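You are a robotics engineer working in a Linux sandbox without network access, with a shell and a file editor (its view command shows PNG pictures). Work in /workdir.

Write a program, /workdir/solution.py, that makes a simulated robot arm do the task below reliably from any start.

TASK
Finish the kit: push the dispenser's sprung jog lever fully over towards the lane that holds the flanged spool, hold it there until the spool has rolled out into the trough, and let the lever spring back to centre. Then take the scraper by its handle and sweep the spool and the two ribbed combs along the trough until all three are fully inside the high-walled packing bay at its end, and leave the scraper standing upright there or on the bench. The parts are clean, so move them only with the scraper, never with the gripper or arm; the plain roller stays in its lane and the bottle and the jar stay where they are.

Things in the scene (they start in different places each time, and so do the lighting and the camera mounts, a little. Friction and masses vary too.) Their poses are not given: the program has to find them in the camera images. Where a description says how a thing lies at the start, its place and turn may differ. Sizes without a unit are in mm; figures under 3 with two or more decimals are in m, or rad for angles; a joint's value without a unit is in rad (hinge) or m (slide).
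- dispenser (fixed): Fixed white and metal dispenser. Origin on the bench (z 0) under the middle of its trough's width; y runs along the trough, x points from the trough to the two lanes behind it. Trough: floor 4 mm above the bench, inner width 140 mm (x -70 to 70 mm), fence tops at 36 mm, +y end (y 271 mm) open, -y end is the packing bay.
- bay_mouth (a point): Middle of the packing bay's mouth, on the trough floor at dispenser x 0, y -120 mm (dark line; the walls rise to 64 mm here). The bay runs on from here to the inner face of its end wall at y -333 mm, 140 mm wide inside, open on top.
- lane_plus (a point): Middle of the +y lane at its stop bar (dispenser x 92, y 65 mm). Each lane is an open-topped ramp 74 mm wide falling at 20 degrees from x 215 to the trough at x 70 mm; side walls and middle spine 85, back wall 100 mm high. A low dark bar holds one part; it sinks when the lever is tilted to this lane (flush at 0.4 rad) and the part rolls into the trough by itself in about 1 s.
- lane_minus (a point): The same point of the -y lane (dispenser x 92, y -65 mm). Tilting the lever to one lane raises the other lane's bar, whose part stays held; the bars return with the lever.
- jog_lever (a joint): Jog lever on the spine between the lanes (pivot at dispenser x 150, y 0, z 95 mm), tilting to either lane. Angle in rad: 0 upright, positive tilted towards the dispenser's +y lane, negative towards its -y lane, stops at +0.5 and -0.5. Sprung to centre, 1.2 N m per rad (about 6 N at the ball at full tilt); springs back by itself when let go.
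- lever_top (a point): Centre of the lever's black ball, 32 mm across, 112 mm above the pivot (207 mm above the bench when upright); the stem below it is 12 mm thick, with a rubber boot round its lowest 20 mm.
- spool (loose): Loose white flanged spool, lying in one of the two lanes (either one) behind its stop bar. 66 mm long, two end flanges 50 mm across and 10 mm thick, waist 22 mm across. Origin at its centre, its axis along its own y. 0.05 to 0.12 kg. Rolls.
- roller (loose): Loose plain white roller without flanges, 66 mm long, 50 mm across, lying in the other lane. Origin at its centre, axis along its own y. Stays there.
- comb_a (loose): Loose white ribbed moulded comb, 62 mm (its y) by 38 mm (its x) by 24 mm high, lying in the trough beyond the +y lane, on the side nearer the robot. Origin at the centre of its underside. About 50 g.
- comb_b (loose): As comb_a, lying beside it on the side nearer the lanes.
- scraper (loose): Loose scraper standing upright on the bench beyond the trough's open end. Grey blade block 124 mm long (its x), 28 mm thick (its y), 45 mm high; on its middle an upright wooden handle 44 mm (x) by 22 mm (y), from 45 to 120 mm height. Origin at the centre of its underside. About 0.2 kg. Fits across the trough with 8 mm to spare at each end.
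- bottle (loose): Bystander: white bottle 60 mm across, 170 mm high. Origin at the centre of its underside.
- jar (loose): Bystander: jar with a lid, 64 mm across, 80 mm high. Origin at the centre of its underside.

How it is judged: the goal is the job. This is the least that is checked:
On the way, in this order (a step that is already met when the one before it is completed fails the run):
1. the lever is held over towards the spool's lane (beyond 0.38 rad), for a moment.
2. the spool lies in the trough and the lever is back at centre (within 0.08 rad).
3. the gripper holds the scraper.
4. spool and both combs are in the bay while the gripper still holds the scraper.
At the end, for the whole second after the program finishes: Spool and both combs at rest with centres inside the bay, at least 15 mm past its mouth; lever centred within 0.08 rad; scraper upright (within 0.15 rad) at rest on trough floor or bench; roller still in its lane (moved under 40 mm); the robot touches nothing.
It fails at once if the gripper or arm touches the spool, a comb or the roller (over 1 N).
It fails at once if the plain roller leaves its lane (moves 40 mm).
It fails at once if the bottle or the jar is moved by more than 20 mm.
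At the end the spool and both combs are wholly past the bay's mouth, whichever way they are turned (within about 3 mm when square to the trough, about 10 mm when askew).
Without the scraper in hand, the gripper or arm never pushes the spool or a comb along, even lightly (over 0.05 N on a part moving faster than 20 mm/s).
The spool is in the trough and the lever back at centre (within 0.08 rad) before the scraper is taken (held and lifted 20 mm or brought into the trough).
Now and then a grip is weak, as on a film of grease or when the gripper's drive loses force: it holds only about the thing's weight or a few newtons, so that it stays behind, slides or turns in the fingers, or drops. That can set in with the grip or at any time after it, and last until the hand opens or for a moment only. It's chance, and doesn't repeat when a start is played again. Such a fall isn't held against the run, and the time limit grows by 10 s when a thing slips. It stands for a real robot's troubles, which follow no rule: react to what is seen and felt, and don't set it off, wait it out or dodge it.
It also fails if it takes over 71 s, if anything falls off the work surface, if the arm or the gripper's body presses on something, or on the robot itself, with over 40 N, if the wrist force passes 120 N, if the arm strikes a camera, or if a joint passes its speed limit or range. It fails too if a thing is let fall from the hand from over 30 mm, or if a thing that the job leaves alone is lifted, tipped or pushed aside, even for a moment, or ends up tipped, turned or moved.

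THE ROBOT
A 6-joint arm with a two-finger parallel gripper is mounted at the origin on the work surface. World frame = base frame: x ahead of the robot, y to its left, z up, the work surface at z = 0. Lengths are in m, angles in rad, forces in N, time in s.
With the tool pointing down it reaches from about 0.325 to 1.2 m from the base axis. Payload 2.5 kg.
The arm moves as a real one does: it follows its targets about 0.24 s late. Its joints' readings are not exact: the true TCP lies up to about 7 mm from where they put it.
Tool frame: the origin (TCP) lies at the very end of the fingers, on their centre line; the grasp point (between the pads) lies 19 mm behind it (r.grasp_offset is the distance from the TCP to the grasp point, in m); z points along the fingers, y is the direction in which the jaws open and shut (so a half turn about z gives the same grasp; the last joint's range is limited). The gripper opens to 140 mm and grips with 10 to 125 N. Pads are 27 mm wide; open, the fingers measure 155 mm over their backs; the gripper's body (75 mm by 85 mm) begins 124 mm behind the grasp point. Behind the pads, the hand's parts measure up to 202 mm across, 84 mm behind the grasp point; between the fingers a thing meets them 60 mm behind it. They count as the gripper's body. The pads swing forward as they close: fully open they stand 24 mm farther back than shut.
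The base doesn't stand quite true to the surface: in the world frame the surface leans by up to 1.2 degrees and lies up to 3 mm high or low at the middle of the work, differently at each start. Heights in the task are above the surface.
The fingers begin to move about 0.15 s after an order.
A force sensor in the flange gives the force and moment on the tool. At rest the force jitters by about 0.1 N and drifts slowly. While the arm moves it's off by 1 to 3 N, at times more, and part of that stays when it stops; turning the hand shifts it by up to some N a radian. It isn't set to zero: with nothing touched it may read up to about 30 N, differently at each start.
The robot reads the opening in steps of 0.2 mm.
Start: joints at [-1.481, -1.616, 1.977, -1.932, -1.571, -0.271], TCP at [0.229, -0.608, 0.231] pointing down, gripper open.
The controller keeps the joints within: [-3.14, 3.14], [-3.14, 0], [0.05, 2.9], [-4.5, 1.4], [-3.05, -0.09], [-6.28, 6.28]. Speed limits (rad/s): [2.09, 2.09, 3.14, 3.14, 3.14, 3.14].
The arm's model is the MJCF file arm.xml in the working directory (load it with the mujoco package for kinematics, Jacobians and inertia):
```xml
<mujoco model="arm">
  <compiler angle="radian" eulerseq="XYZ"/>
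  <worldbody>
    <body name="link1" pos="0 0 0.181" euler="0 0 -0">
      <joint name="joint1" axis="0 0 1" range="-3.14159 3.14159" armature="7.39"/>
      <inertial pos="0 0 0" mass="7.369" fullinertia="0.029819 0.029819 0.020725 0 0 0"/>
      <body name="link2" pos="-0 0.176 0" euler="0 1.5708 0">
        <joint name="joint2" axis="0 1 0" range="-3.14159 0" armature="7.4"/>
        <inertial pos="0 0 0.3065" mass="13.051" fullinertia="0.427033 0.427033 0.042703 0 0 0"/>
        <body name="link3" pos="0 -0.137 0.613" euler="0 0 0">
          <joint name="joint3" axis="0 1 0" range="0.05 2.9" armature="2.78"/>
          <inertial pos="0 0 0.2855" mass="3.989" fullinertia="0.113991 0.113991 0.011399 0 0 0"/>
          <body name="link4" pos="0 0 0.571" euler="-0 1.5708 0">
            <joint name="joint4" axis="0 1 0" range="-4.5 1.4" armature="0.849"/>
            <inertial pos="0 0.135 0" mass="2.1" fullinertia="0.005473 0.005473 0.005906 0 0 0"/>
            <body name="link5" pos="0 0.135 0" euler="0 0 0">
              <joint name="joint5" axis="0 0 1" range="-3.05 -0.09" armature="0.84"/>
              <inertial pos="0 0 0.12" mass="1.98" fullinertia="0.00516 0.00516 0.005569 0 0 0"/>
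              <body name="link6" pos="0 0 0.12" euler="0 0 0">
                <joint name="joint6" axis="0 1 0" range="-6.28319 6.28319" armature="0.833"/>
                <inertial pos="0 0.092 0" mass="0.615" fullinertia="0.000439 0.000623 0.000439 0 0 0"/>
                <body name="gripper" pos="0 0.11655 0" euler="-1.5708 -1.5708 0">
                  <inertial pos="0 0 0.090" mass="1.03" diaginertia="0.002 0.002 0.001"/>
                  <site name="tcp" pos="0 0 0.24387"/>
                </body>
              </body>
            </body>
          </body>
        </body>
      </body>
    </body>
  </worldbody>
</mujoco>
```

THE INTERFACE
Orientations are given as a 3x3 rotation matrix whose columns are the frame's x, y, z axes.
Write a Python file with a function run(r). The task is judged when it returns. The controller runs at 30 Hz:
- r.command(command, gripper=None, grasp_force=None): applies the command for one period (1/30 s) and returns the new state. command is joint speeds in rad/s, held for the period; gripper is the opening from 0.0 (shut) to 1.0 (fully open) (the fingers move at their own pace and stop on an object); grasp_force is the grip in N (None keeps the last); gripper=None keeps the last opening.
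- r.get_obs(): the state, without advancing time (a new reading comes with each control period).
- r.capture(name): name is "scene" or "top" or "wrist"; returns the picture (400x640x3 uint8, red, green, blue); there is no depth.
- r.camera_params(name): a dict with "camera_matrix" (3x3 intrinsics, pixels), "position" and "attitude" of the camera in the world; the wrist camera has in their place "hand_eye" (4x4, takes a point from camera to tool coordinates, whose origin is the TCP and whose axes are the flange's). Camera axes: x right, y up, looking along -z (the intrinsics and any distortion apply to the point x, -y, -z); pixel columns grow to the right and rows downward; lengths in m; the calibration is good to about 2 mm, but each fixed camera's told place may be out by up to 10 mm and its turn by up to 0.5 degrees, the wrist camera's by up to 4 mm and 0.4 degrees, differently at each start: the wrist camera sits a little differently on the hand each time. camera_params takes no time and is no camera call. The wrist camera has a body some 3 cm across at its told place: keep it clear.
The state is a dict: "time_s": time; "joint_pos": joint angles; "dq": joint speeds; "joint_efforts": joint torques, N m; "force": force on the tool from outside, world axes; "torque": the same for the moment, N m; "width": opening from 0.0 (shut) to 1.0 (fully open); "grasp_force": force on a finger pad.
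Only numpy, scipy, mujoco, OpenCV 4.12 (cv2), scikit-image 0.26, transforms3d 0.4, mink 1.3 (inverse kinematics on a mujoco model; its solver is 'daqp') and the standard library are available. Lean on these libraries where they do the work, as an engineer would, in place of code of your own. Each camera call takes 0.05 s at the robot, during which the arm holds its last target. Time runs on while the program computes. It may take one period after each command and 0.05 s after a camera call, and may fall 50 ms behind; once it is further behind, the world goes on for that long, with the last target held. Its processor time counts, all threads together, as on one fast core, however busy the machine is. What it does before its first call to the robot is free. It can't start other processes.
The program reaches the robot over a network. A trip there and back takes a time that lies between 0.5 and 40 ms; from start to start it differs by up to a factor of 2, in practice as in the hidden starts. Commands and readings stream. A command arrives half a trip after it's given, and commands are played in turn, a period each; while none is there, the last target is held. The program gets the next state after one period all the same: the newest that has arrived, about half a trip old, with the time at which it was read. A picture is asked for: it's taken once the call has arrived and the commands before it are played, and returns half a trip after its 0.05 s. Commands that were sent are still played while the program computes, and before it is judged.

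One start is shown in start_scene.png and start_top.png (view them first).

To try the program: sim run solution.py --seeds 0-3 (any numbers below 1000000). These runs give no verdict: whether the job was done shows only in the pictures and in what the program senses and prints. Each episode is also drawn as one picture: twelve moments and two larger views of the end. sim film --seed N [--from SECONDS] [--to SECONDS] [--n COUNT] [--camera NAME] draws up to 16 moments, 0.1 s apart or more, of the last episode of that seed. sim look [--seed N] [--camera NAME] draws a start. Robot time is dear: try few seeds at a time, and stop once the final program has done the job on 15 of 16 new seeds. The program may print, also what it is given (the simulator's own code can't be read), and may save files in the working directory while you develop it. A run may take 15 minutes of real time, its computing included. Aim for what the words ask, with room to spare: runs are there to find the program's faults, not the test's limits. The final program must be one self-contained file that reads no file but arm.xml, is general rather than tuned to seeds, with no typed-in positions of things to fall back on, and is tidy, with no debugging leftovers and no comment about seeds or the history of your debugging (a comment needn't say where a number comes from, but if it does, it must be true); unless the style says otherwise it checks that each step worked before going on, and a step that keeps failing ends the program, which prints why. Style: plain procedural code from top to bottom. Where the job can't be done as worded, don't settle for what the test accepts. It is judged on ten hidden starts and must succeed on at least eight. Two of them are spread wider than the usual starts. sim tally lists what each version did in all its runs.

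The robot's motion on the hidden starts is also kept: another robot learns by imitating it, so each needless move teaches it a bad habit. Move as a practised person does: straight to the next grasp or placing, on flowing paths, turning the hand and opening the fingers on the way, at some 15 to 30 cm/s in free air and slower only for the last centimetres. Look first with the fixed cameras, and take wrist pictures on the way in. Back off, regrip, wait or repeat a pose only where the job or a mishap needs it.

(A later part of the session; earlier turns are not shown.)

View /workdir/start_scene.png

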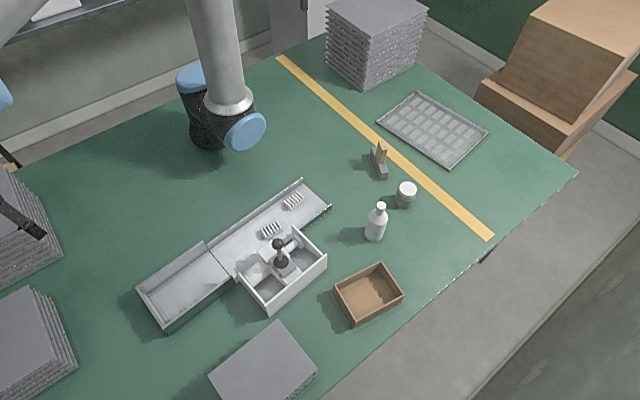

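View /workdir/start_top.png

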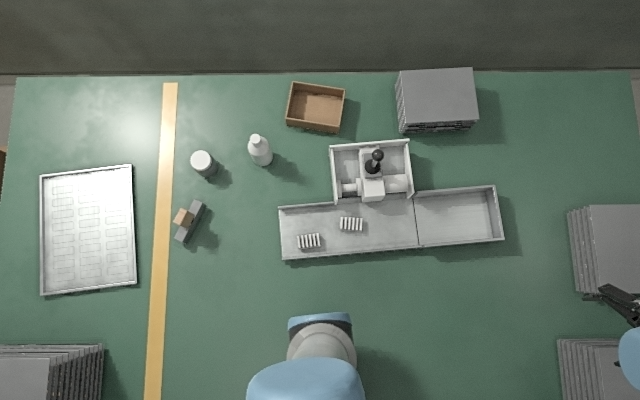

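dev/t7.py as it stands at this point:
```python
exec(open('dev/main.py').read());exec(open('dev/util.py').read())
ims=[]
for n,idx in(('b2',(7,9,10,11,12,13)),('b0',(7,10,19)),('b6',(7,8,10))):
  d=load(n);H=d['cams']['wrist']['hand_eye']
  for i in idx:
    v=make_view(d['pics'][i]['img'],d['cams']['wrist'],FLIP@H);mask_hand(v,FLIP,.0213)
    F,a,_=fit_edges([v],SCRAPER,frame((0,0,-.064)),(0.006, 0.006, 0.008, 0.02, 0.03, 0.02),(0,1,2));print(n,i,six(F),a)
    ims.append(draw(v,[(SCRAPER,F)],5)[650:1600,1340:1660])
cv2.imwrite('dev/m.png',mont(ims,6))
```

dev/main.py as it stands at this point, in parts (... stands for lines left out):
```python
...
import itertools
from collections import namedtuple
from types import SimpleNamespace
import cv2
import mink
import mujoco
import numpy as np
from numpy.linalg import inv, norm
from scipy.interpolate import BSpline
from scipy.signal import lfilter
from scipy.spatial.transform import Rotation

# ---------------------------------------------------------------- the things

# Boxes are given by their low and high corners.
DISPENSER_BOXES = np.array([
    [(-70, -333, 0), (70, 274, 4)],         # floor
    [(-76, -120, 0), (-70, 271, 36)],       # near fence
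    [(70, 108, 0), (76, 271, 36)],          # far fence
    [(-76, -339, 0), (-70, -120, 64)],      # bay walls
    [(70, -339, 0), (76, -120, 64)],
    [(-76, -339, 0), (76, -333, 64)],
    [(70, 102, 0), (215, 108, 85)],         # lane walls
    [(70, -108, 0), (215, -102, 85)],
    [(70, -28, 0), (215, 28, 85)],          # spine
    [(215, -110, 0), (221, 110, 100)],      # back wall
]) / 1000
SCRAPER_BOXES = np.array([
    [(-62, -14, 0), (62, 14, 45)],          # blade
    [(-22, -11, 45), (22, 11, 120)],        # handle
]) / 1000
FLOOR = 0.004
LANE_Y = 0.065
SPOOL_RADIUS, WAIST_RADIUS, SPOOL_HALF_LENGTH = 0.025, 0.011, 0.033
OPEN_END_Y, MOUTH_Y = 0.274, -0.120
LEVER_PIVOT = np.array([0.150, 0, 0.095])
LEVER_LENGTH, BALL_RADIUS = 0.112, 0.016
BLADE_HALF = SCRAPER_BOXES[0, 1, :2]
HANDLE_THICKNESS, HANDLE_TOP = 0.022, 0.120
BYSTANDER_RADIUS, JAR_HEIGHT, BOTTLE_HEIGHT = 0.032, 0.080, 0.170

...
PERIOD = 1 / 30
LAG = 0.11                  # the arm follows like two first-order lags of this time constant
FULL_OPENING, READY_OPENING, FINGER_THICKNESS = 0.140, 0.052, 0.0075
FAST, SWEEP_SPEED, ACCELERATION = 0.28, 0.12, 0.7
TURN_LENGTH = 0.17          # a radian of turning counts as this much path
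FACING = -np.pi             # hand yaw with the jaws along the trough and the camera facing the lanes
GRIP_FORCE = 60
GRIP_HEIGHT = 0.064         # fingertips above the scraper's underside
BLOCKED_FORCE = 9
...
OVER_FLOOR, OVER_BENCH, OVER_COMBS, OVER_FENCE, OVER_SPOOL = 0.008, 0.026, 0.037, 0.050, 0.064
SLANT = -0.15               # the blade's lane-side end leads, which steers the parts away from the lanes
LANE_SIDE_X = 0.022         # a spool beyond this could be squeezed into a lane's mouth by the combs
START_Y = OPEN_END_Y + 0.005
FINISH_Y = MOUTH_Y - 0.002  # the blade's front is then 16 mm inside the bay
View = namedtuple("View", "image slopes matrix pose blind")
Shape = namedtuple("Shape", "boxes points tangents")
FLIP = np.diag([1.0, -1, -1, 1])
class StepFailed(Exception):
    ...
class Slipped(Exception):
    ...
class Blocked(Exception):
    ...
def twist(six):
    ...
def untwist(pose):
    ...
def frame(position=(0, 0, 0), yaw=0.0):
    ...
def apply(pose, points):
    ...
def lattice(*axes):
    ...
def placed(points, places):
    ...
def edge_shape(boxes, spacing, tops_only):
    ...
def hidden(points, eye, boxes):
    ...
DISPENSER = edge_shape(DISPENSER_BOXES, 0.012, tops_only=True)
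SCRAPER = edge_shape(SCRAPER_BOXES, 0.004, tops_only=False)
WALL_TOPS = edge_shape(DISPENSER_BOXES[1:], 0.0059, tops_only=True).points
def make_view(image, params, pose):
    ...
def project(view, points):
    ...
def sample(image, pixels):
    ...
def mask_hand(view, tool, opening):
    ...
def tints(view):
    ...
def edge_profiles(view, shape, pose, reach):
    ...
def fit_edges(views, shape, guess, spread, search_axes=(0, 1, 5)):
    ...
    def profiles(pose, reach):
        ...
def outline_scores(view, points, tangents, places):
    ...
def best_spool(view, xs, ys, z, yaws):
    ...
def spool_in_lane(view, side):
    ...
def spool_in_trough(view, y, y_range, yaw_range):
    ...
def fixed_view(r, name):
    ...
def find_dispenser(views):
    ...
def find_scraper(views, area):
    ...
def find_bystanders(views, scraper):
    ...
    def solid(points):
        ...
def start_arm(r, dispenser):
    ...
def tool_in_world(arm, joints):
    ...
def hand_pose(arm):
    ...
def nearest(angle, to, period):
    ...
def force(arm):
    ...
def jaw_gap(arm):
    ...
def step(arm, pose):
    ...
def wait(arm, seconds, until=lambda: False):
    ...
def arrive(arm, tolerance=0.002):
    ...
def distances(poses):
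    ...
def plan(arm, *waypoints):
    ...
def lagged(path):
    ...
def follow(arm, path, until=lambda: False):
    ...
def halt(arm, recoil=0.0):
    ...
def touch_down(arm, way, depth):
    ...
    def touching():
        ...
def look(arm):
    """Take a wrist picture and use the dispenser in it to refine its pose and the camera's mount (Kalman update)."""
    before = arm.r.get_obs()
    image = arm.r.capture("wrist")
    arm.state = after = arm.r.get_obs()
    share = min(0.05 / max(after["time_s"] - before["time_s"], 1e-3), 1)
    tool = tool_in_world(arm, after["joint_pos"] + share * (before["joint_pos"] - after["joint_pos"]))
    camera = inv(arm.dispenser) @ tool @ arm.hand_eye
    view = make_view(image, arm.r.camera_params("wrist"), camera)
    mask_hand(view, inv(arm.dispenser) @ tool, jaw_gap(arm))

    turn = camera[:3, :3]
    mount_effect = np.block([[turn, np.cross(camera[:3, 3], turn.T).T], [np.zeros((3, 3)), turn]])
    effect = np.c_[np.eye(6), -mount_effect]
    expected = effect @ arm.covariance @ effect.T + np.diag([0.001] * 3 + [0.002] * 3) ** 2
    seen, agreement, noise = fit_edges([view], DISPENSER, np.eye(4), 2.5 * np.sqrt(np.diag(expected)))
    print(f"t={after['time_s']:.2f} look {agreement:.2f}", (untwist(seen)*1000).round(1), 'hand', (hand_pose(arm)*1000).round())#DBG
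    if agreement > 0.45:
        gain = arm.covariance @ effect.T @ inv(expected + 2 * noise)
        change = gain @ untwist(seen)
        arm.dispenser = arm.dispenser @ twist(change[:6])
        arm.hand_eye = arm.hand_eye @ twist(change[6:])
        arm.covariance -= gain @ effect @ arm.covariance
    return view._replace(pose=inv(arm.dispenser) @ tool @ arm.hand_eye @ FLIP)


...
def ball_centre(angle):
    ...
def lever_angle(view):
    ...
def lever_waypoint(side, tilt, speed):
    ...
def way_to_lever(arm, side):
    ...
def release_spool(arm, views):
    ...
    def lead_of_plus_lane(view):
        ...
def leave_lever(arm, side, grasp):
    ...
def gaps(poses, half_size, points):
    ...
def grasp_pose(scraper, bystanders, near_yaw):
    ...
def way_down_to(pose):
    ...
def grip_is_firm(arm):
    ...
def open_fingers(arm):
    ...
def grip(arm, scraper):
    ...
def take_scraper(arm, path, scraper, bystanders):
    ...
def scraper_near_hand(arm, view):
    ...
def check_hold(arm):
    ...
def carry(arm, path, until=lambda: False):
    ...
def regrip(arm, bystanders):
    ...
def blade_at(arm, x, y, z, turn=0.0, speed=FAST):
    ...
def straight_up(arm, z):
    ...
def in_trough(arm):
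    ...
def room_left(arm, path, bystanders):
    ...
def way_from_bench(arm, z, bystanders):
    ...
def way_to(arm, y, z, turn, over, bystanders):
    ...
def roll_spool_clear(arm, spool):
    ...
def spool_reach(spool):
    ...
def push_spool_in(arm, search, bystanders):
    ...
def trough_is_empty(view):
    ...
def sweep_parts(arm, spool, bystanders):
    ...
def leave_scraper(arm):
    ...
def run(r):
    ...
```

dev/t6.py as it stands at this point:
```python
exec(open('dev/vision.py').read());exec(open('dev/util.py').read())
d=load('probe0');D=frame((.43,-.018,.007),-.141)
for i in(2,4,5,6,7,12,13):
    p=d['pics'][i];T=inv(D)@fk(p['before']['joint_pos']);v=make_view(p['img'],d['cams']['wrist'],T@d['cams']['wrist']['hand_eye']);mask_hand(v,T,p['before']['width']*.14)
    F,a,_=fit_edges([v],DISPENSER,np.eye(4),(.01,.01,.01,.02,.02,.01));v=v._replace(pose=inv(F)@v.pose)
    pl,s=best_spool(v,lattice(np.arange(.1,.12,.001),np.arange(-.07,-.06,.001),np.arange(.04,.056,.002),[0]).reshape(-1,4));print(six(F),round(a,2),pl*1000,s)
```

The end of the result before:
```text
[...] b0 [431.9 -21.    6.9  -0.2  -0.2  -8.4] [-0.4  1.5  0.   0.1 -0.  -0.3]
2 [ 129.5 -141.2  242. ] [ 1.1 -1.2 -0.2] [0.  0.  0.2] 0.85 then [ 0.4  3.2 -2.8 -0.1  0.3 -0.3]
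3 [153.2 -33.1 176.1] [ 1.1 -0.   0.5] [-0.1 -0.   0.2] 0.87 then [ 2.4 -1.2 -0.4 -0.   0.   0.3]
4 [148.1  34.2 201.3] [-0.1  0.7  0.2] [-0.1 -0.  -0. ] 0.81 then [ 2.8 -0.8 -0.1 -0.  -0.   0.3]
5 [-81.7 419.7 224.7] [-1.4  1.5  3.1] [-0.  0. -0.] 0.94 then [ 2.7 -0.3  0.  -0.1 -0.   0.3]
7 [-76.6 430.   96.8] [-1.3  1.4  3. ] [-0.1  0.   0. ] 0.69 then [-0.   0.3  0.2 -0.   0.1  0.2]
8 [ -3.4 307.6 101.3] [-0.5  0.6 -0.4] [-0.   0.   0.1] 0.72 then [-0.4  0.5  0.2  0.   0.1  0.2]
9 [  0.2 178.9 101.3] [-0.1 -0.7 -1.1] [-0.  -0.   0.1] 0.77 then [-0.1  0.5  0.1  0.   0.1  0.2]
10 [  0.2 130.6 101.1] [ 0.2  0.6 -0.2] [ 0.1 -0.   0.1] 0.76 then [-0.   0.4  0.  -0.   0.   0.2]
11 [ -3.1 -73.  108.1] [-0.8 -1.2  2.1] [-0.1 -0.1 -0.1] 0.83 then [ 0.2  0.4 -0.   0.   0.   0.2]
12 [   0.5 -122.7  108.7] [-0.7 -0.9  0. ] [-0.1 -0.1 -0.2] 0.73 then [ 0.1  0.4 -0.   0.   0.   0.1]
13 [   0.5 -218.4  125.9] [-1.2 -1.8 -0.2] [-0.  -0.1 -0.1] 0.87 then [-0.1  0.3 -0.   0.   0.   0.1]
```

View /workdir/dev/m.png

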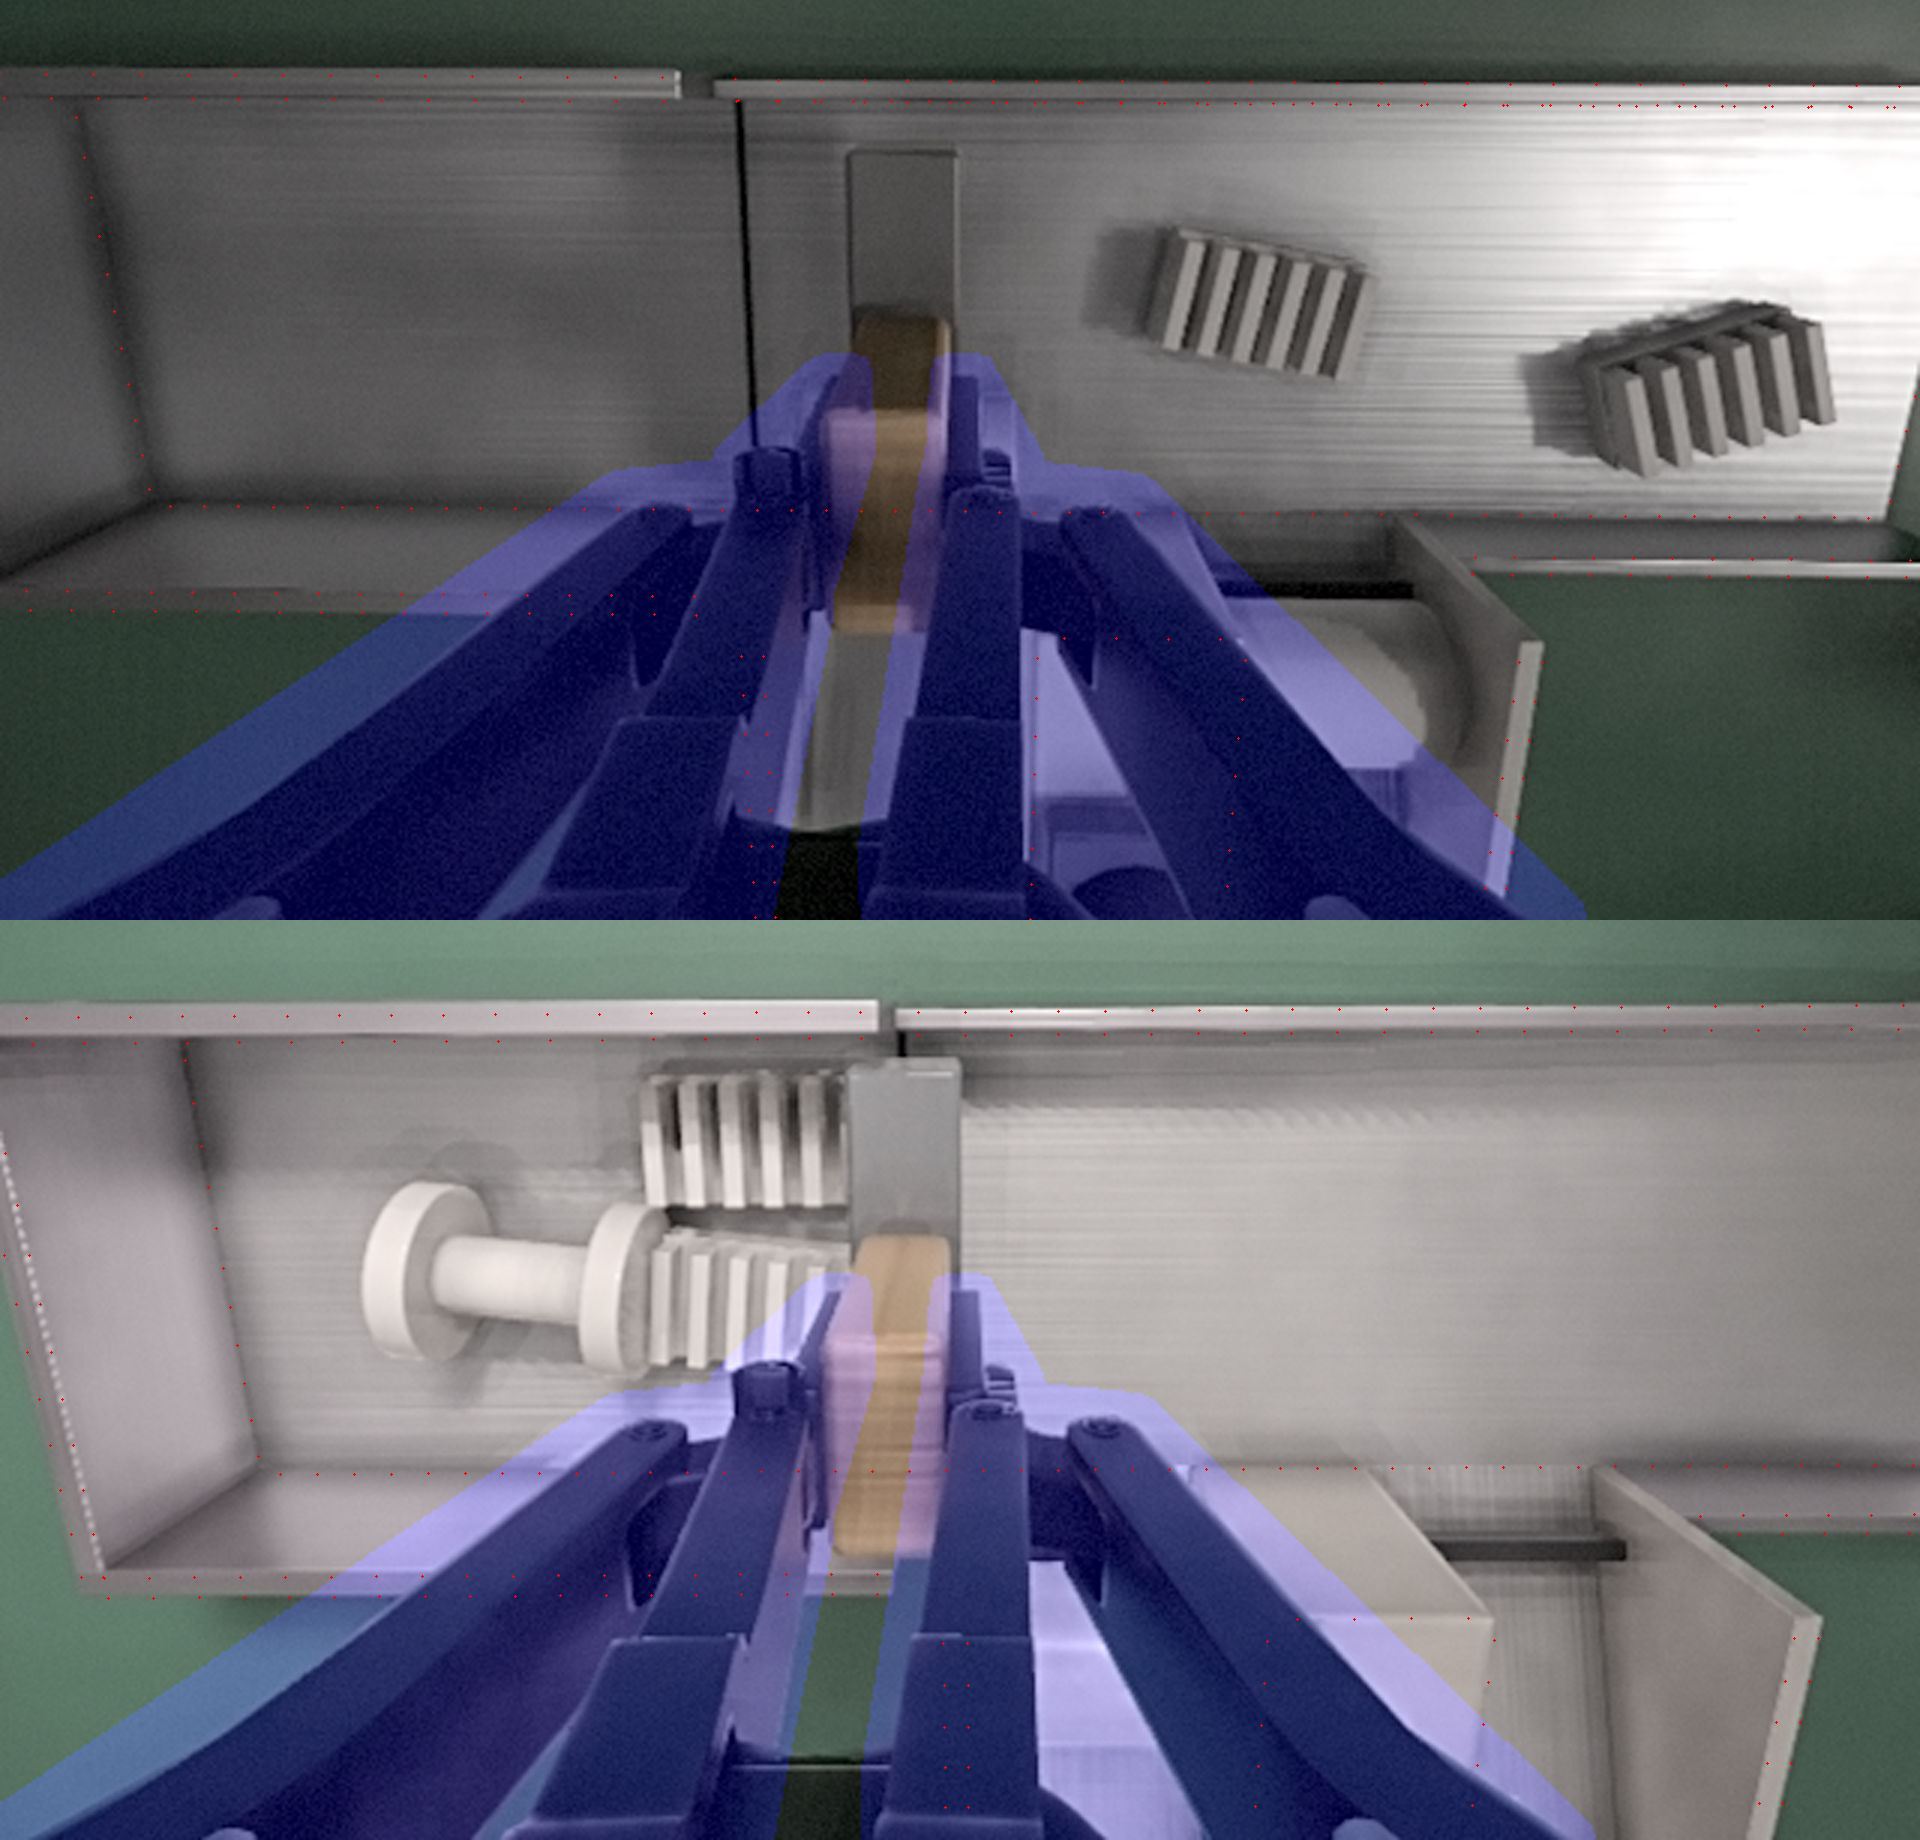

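```bash
cd /workdir; export OMP_NUM_THREADS=1 OPENBLAS_NUM_THREADS=1; cat > dev/t9.py <<'E'
import sys;exec(open('dev/t8.py').read())
from scipy.optimize import least_squares
d=load(sys.argv[1])
names='fi fo bi bo ei eo ly lo sp bx bxo yend fl fh bh'.split();x0=np.array([70,76,70,76,333,339,102,108,28,215,221,274,70,36,64.]);K=len(x0)
def boxes(x):
    fi,fo,bi,bo,ei,eo,ly,lo,sp,bx,bxo,ye,fl,fh,bh=x
    return np.array([[(-fl,-ei,0),(fl,ye,4)],[(-fo,-120,0),(-fi,271,fh)],[(fi,108,0),(fo,271,fh)],[(-bo,-339,0),(-bi,-120,bh)],[(bi,-339,0),(bo,-120,bh)],[(-76,-eo,0),(76,-ei,bh)],
     [(70,ly,0),(215,lo,85)],[(70,-lo,0),(215,-ly,85)],[(70,-sp,0),(215,sp,85)],[(bx,-110,0),(bxo,110,100)]])/1000
B=boxes(x0);bi=[];U=[];TG=[]
for k in range(len(B)):
    s=edge_shape(B[k:k+1],.012,True);U.append((s.points-B[k,0])/(B[k,1]-B[k,0]));TG.append(s.tangents);bi+= [k]*len(s.points)
U=np.vstack(U);TG=np.vstack(TG);bi=np.array(bi)
def pts(x):
    B=boxes(x);return B[bi,0]+U*(B[bi,1]-B[bi,0])
VT=[pv(d,i,-1) for i,p in enumerate(d['pics'][:22]) if p['name']=='wrist'];VT=[a for a in VT if a[1][1,3]<.33];N=len(VT)
def vw(i,x):
    v=VT[i][0];M=v.matrix.copy();M[[0,1],[0,1]]+=x[12]
    return v._replace(matrix=M,pose=twist(x[:6]*1e-3)@twist(np.r_[x[13+K+3*i:16+K+3*i]*1e-3,0,0,0])@v.pose@twist(x[6:12]*1e-3))
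x=np.zeros(13+K+3*N);sig=np.r_[[20]*6,2,2,2,5,5,5,2,[3]*(K-2),.3,.3,[.4,1,.4]*N]
for tol in(3,3,2,2,1.5,1.2,1):
    M=[]
    for i in range(N):
        v=vw(i,x);P=pts(x0+x[13:13+K]);sh=Shape(boxes(x0+x[13:13+K]),P,TG);px=project(v,P)
        seen=((px>6)&(px<np.array([640,400])-7)).all(1)&(sample(v.blind,px[None])[0]==0)&~hidden(P,v.pose[:3,3],sh.boxes)
        S,J=edge_profiles(v,sh,np.eye(4),8);l,m,r=S[:,:-2],S[:,1:-1],S[:,2:];pk=m*((m>l)&(m>=r));pl=np.arange(-8,8.1,.5)[1:-1]+(.25*(r-l)/(2*m-l-r).clip(1e-6)).clip(-.25,.25)
        vo=pk*np.exp(-.5*(pl/tol)**2);b=vo.argmax(1);R=np.arange(len(b))
        al=project(v,P+.001*TG)-px;al/=norm(al,axis=1)[:,None];n=(al[:,::-1]*(1,-1))[seen]
        M.append((seen,n,(px[seen]*n).sum(1)+pl[R,b],vo[R,b]))
    def res(x):
        P=pts(x0+x[13:13+K])
        return np.concatenate([((project(vw(i,x),P[s])*n).sum(1)-c)*w for i,(s,n,c,w) in enumerate(M)]+[x/sig])
    o=least_squares(res,x,max_nfev=3);x=o.x
print(sys.argv[1],round(np.std(o.fun),2),x[:13],'dz cam',np.array([(vw(i,x).pose-VT[i][0].pose)[2,3]*1e3 for i in (0,3,N-2)]),'\n  ',' '.join(f'{a}={b:.1f}' for a,b in zip(names,x0+x[13:13+K])))
E
for n in b0 b2 b4 b6 b10; do timeout 600 python dev/t9.py $n & done; wait
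cat > dev/t10.py <<'E'
import sys;sys.argv.append('x');exec(open('dev/t8.py').read())
for n in('b0','b2','b4','b6','b10'):
  d=load(n);H=d['cams']['wrist']['hand_eye'];out=[]
  h=.087 if n=='b10' else .064
  for p in d['pics'][7:-1][:14]:
    v=make_view(p['img'],d['cams']['wrist'],FLIP@H)
    e=project(v,[(.022,0,.045-h),(-.022,0,.12-h)]);rows=np.arange(120,370);cols=np.interp(rows,e[:,1],e[:,0])
    w=sample(tints(v)[1],np.stack(np.broadcast_arrays(cols[:,None]+np.arange(-6,7),rows[:,None]),-1)).mean(1)
    k=np.flatnonzero(np.diff((w>.5)*1));out.append((rows[k]+.5-np.where(rows[k]<240,e[0,1],e[1,1])).round().tolist()+[round(float(w[95:150].min()),1)])
  print(n,e.ravel(),out)
E
python dev/t10.py
```

```text
b6 0.2 [ 2.1 -0.3 -0.4 -3.5 -8.7  4.8 -0.6 -0.2 -0.   3.8  0.7  1.4 -0.5] dz cam [ 0.8 -1.9 -0.7] 
   fi=70.6 fo=76.0 bi=70.3 bo=77.7 ei=334.2 eo=340.6 ly=102.1 lo=108.6 sp=28.0 bx=215.3 bxo=221.6 yend=273.2 fl=70.1 fh=36.0 bh=64.0
b10 0.21 [ -0.   -2.1  -0.7  -3.7 -12.9   0.8   0.8  -0.4   0.   -1.9   2.1   1.6  -0.1] dz cam [ 0.3 -2.7 -1.5] 
   fi=71.3 fo=76.0 bi=70.3 bo=77.8 ei=334.1 eo=341.3 ly=102.2 lo=108.7 sp=28.0 bx=215.1 bxo=221.8 yend=272.7 fl=70.4 fh=36.1 bh=63.7
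b0 0.22 [-0.4  0.4 -0.4 -7.8  3.6 -0.9 -0.9  0.1  0.  -1.3  0.9 -0.2 -2.3] dz cam [ 0.7 -2.6  0.7] 
   fi=71.1 fo=76.0 bi=70.9 bo=77.8 ei=335.1 eo=342.2 ly=102.5 lo=108.8 sp=28.0 bx=215.5 bxo=222.3 yend=273.7 fl=70.7 fh=36.3 bh=64.0
b4 0.2 [-0.5 -0.2 -0.5 -5.3  6.4  0.8  0.1 -0.1 -0.1 -2.1 -0.4  0.2 -2. ] dz cam [ 0.1 -1.3  0.6] 
   fi=70.9 fo=76.2 bi=70.6 bo=78.1 ei=335.7 eo=341.9 ly=102.4 lo=108.9 sp=28.0 bx=215.9 bxo=222.8 yend=273.7 fl=70.5 fh=36.0 bh=64.1
b2 0.22 [ 0.8 -0.7  2.1 -5.9  0.   0.4  0.3 -0.  -0.   3.4  0.3  0.2  1.1] dz cam [2.8 0.3 1.7] 
   fi=70.4 fo=75.8 bi=70.8 bo=77.8 ei=334.4 eo=340.3 ly=102.2 lo=108.6 sp=27.9 bx=214.9 bxo=221.6 yend=272.9 fl=70.1 fh=36.0 bh=63.7
b0 [301.8 196.1 295.6 298.4] [[0.0, -2.0, 7.0, 1.0], [-1.0, -2.0, 1.0], [-1.0, -2.0, 1.0], [-1.0, -2.0, 1.0], [-1.0, -2.0, 1.0], [-1.0, -2.0, 1.0], [-1.0, -2.0, 1.0], [-1.0, -1.0, 1.0], [-1.0, -1.0, 1.0], [-1.0, -2.0, 1.0], [-1.0, -1.0, 1.0], [-1.0, -1.0, 1.0], [-1.0, -1.0, 1.0]]
b2 [301.8 196.  295.6 298.4] [[0.0, 5.0, 1.0], [1.0, 5.0, 1.0], [1.0, 5.0, 1.0], [1.0, 5.0, 1.0], [1.0, 5.0, 1.0], [1.0, 7.0, 1.0], [1.0, 6.0, 1.0], [1.0, 7.0, 1.0], [1.0, 7.0, 1.0], [1.0, 6.0, 1.0], [1.0, 7.0, 1.0], [1.0, 7.0, 1.0], [1.0, 6.0, 1.0], [1.0, 7.0, 1.0]]
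b4 [301.8 196.1 295.6 298.4] [[1.0, 2.0, 1.0], [1.0, 2.0, 1.0], [1.0, 3.0, 1.0], [1.0, 3.0, 1.0], [1.0, 3.0, 1.0], [1.0, 3.0, 1.0], [1.0, 2.0, 1.0], [1.0, 3.0, 1.0], [1.0, 3.0, 1.0], [1.0, 2.0, 1.0], [1.0, 3.0, 1.0], [1.0, 3.0, 1.0], [1.0, 3.0, 1.0]]
b6 [301.8 196.1 295.6 298.4] [[1.0, 6.0, 1.0], [0.0, 7.0, 1.0], [0.0, 9.0, 1.0], [0.0, 7.0, 1.0]]
b10 [303.3 190.2 298.2 279.8] [[6.0, 17.0, 0.9], [5.0, 17.0, 1.0], [5.0, 17.0, 1.0], [5.0, 17.0, 1.0], [5.0, 18.0, 1.0], [5.0, 18.0, 1.0], [5.0, 17.0, 1.0], [5.0, 18.0, 1.0], [5.0, 17.0, 1.0], [5.0, 17.0, 1.0], [5.0, 18.0, 1.0], [5.0, 19.0, 1.0], [5.0, 18.0, 1.0]]
```

```bash
cd /workdir; export OMP_NUM_THREADS=1 OPENBLAS_NUM_THREADS=1; python - <<'E'
s=open('dev/main.py').read()
a=s.index("    [(-70, -333, 0)");b=s.index("]) / 1000")
s=s[:a]+'''    [(-70, -334, 0), (70, 273, 4)],         # floor
    [(-76, -120, 0), (-70.5, 271, 36)],     # near fence
    [(70.5, 109, 0), (76, 271, 36)],        # far fence
    [(-78, -341, 0), (-70, -120, 64)],      # bay walls
    [(70, -341, 0), (78, -120, 64)],
    [(-78, -341, 0), (78, -334, 64)],
    [(70, 102, 0), (215, 108.5, 85)],       # lane walls
    [(70, -108.5, 0), (215, -102, 85)],
    [(70, -28, 0), (215, 28, 85)],          # spine
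    [(215, -110, 0), (222, 110, 100)],      # back wall
'''+s[b:]
s=s.replace("min(0.05 / max(after","min(0.056 / max(after").replace("0.274, -0.120","0.273, -0.120")
open('dev/main.py','w').write(s)
E
cat > dev/replay.py <<'E'
exec('\n'.join(l for l in open('dev/main.py').read().split('\n') if '#DBG' not in l));exec(open('dev/util.py').read())
class Fake:
    def __init__(s,d): s.d=d;s.i=0;s.o=d['pics'][0]['before']
    def get_obs(s): return s.o
    def camera_params(s,n): return s.d['cams'][n]
    def capture(s,n): p=s.d['pics'][s.i];s.i+=1;s.o=p['after'];return p['img']
def replay(n):
    d=load(n);r=Fake(d);D,V=find_dispenser([fixed_view(r,'top'),fixed_view(r,'scene')]);arm=start_arm(r,D);out={0:V[0],1:V[1]};est={}
    for i,p in enumerate(d['pics']):
        if i<2: continue
        r.i=i;r.o=p['before'];out[i]=look(arm) if p['name']=='wrist' else fixed_view(r,'top')._replace(pose=V[0].pose);est[i]=arm.dispenser,arm.hand_eye
    return d,arm,out,est
E
cat > dev/t11.py <<'E'
exec(open('dev/replay.py').read())
for n,touch in(('b0',[(14.07,40)]),('b2',[(18.27,40)]),('b4',None),('b6',[(14.72,4)]),('b10',None)):
    d,arm,V,est=replay(n);L=d['log'];t=np.array([l[2]['time_s'] for l in L]);P=np.array([(inv(arm.dispenser)@fk(l[2]['joint_pos']))[:3,3] for l in L])*1000
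    if touch is None:
        k=np.where((abs(P[:,1]+65)<3)&(P[:,0]>8),P[:,2],999).argmin();touch=[(t[k],39.6),(t[np.where(P[:,1]<-110,P[:,2],999).argmin()],3.6)]
    q=d['pics'][6]['after']['joint_pos'];g=(inv(arm.dispenser)@fk(q))[2,3]*1000;g5=(inv(est[5][0])@fk(q))[2,3]*1000
    S=inv(est[5][0])@fk(q)@FLIP;S=frame((*S[:2,3],0),untwist(S)[5]);F,a,_=fit_edges([V[5]],SCRAPER,S,(.008,.008,.015,.005,.005,.05))
    print(n,'grasp z',round(g5,1),round(g,1),'loose fit',round(g5-F[2,3]*1000,1),'touch',[round(P[np.argmin(abs(t-a)),2]-b,1) for a,b in touch],six(arm.dispenser))
E
python dev/t11.py
```

```text
b0 grasp z 66.9 66.3 loose fit 67.7 touch [np.float64(61.2)] [431.4 -20.2   5.9   0.2  -0.3  -8.4]
b2 grasp z 60.8 61.9 loose fit 66.1 touch [np.float64(56.1)] [ 522.6 -166.4   -0.5    0.4   -0.8   -7.1]
b4 grasp z 68.0 67.2 loose fit 70.5 touch [np.float64(68.3), np.float64(68.7)] [552.7  -1.8  -2.7  -0.    0.4  -7.2]
b6 grasp z 70.5 69.3 loose fit 68.2 touch [np.float64(71.7)] [464.9 -30.    4.4  -0.7   0.5  -2.2]
b10 grasp z 67.1 65.5 loose fit 68.9 touch [np.float64(60.7), np.float64(63.0)] [ 455.4 -172.1    2.6    0.     0.2   -6.2]
```

```bash
cd /workdir; export OMP_NUM_THREADS=1 OPENBLAS_NUM_THREADS=1; cat > dev/t12.py <<'E'
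exec(open('dev/replay.py').read())
_f=fit_edges;LOG=[]
def fit_edges(*a,**k):
    o=_f(*a,**k);LOG.append(o);return o
_s=start_arm;g=np.random.default_rng(0)
def start_arm(r,D):
    LOG.clear();return _s(r,D@twist(g.normal(0,1,6)*[.003,.003,.003,.004,.004,.003]*amp))
for n in sys.argv[1:]:
  for amp in(0,1,1,1,1):
    d,arm,V,est=replay(n);print(n,six(est[2][0]),six(est[5][0]),six(arm.dispenser),six(inv(d['cams']['wrist']['hand_eye'])@arm.hand_eye),[int(o[1]*100) for o in LOG[:9]])
E
python dev/t12.py b0 b2 b4 b6 b10
```

```text
b0 [432.7 -22.8   4.8   0.1  -0.4  -8.1] [431.8 -20.4   5.5   0.1  -0.4  -8.3] [431.4 -20.2   5.9   0.2  -0.3  -8.4] [-0.5  2.2  0.   0.1 -0.1 -0.3] [86, 83, 86, 95, 82, 88, 89, 88, 84]
b0 [436.2 -18.7  -1.   -0.   -0.5  -8.6] [436.6 -20.    0.5   0.2  -0.9  -8.6] [434.9 -18.1   1.5   0.5  -0.6  -8.4] [-1.2 -1.4 -0.4  0.3 -0.3 -0.2] [57, 62, 60, 96, 60, 79, 82, 72, 67]
b0 [432.2 -19.1   0.5  -0.    0.3  -8. ] [432.9 -18.6   2.9   0.4  -0.1  -8.3] [431.3 -19.5   4.6   0.4   0.   -8.3] [-1.2  1.9 -0.3  0.2 -0.2 -0.3] [61, 69, 84, 93, 84, 89, 79, 85, 78]
b0 [433.  -22.3   4.8   0.1  -0.4  -8.1] [431.9 -20.2   5.4   0.2  -0.4  -8.3] [431.5 -20.    5.8   0.2  -0.4  -8.4] [-0.4  2.3  0.1  0.1 -0.1 -0.3] [86, 83, 86, 95, 80, 88, 90, 89, 85]
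b0 [433.1 -22.9   4.3   0.   -0.3  -8.1] [432.  -20.4   5.2   0.1  -0.4  -8.3] [431.6 -20.1   5.6   0.2  -0.3  -8.4] [-0.4  2.3 -0.2  0.1 -0.1 -0.3] [87, 84, 86, 95, 82, 88, 89, 89, 84]
b2 [ 520.8 -166.3   -0.1    0.5   -0.5   -7.1] [ 521.  -166.5   -0.3    0.4   -0.6   -7. ] [ 522.6 -166.4   -0.5    0.4   -0.8   -7.1] [ 0.4 -0.3  0.1 -0.1  0.1  0.1] [87, 87, 80, 76, 0, 66, 77, 73, 74]
b2 [ 520.7 -166.2    0.4    0.5   -0.7   -7. ] [ 521.  -166.4   -0.     0.5   -0.7   -7. ] [ 522.8 -166.2   -0.3    0.4   -0.9   -7.1] [ 0.3 -0.2  0.4 -0.2  0.1  0.1] [87, 87, 80, 73, 0, 64, 75, 75, 74]
b2 [ 520.9 -166.1    0.1    0.5   -0.4   -7. ] [ 521.  -166.3   -0.     0.4   -0.5   -7. ] [ 522.8 -166.3   -0.3    0.4   -0.7   -7.1] [ 0.5 -0.5  0.1 -0.1  0.1  0.1] [86, 89, 77, 79, 0, 66, 75, 74, 78]
b2 [ 521.4 -166.2    0.1    0.4   -0.5   -7.1] [ 521.5 -166.4   -0.1    0.4   -0.6   -7. ] [ 523.  -166.3   -0.3    0.4   -0.8   -7.1] [ 0.6 -0.6  0.2 -0.1  0.1  0.1] [87, 86, 79, 72, 0, 67, 75, 74, 74]
b2 [ 520.6 -166.     0.1    0.5   -0.6   -7.1] [ 520.9 -166.3   -0.2    0.4   -0.7   -7. ] [ 522.7 -166.    -0.6    0.4   -0.9   -7.1] [ 0.4 -0.1  0.3 -0.2  0.1  0.1] [87, 87, 80, 73, 0, 66, 76, 76, 74]
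b4 [552.9   1.4  -5.1  -0.2   0.2  -7.2] [552.2  -1.3  -4.    0.1   0.4  -7.3] [552.7  -1.8  -2.7  -0.    0.4  -7.2] [-0.9  1.2 -0.1  0.3  0.1 -0.2] [55, 63, 59, 70, 93, 65, 79, 78, 55]
b4 [557.8   1.3  -1.6  -0.9   0.5  -7.7] [556.5  -0.6  -0.2  -0.7   0.3  -7.6] [553.1  -1.5   2.   -0.7   0.6  -7.2] [ 0.6  0.2 -0.5  0.5 -0.   0. ] [51, 56, 60, 80, 89, 64, 81, 84, 73]
b4 [554.7  -4.4   3.1  -0.5   0.   -7.1] [555.   -4.2   3.2  -0.5  -0.   -7.2] [555.2  -4.    3.5  -0.5   0.1  -7.2] [ 0.2 -0.2 -0.5  0.1  0.1 -0.2] [77, 88, 77, 79, 95, 77, 89, 87, 83]
b4 [554.6   1.6  -1.9  -0.6   0.9  -7.1] [553.1  -1.3  -1.7  -0.4   1.   -7.2] [552.8  -2.   -0.3  -0.5   1.1  -7.2] [-0.2  1.3 -0.3  0.2  0.2 -0.2] [58, 59, 58, 66, 89, 62, 75, 74, 52]
b4 [556.5  -0.1  -1.6  -0.4  -0.3  -7.6] [556.6  -2.   -0.6  -0.4  -0.6  -7.5] [553.5  -2.2   1.   -0.5  -0.2  -7.2] [ 0.6  0.3 -0.4  0.5  0.  -0. ] [49, 66, 65, 80, 91, 73, 82, 84, 66]
b6 [462.9 -29.6   2.5  -0.9   0.4  -1.6] [464.6 -31.3   3.5  -0.8   0.5  -2.1] [464.9 -30.    4.4  -0.7   0.5  -2.2] [-1.2 -0.4 -0.3  0.  -0.1 -0.3] [58, 62, 62, 82, 0, 83, 70, 76, 73]
b6 [465.  -34.6  -4.   -0.6   0.1  -1.9] [466.8 -35.7  -4.6  -0.8   0.1  -2.2] [466.2 -36.3  -4.3  -0.9   0.2  -2.1] [-0.9 -1.9 -0.1  0.1  0.2 -0.1] [56, 68, 59, 62, 0, 70, 64, 60, 58]
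b6 [464.1 -29.3   8.3  -0.3  -0.1  -1.9] [465.7 -28.6   8.7  -0.2  -0.1  -2. ] [465.5 -28.1   9.3  -0.2  -0.   -2. ] [ 0.2 -0.2 -0.6 -0.   0.1 -0. ] [78, 89, 81, 87, 0, 94, 89, 86, 81]
b6 [462.4 -23.4   1.8  -0.6   0.6  -1.6] [461.4 -26.9   3.3  -0.1   0.9  -2. ] [460.9 -26.4   3.9  -0.2   0.9  -2.1] [-1.5  2.4  0.2  0.2  0.2 -0.1] [55, 70, 62, 79, 0, 71, 70, 61, 63]
b6 [464.3 -28.7   9.1  -0.2   0.1  -1.9] [465.8 -28.1   9.1  -0.2   0.1  -2. ] [465.6 -27.9   9.7  -0.2   0.1  -2. ] [ 0.2 -0.4 -0.5 -0.   0.  -0. ] [77, 83, 81, 90, 0, 94, 89, 87, 81]
b10 [ 454.5 -176.     1.9   -0.2    0.3   -5.8] [ 456.4 -174.7    2.2   -0.1    0.2   -5.9] [ 455.4 -172.1    2.6    0.     0.2   -6.2] [ 1.4  1.4 -0.1  0.1 -0.1 -0.4] [82, 92, 89, 0, 0, 75, 82, 83, 85]
b10 [ 454.2 -176.1    1.5   -0.3    0.2   -5.8] [ 456.2 -174.8    1.9   -0.2    0.1   -5.9] [ 455.3 -172.1    2.4   -0.     0.2   -6.2] [ 1.5  1.6 -0.3  0.1 -0.1 -0.4] [82, 93, 90, 0, 0, 75, 83, 85, 85]
b10 [ 454.4 -175.3    1.9   -0.1    0.4   -5.7] [ 456.2 -174.1    2.3   -0.1    0.3   -5.9] [ 455.3 -171.9    2.6    0.     0.3   -6.2] [ 1.5  1.4 -0.2  0.1 -0.1 -0.4] [82, 93, 89, 0, 0, 78, 80, 83, 85]
b10 [ 453.7 -175.3    2.1   -0.2    0.4   -5.8] [ 455.7 -174.2    2.4   -0.1    0.2   -5.9] [ 455.  -171.9    2.7    0.     0.3   -6.2] [ 1.5  1.7  0.   0.1 -0.1 -0.4] [83, 93, 89, 0, 0, 78, 82, 84, 85]
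b10 [ 452.9 -169.8   -8.    -0.     0.4   -5.8] [ 456.  -171.4   -6.5    0.2    0.4   -6.1] [ 458.7 -171.8   -4.8   -0.     0.4   -6.2] [ 0.9 -1.4 -0.5 -0.   0.4 -0.4] [64, 70, 76, 0, 0, 62, 66, 60, 54]
```

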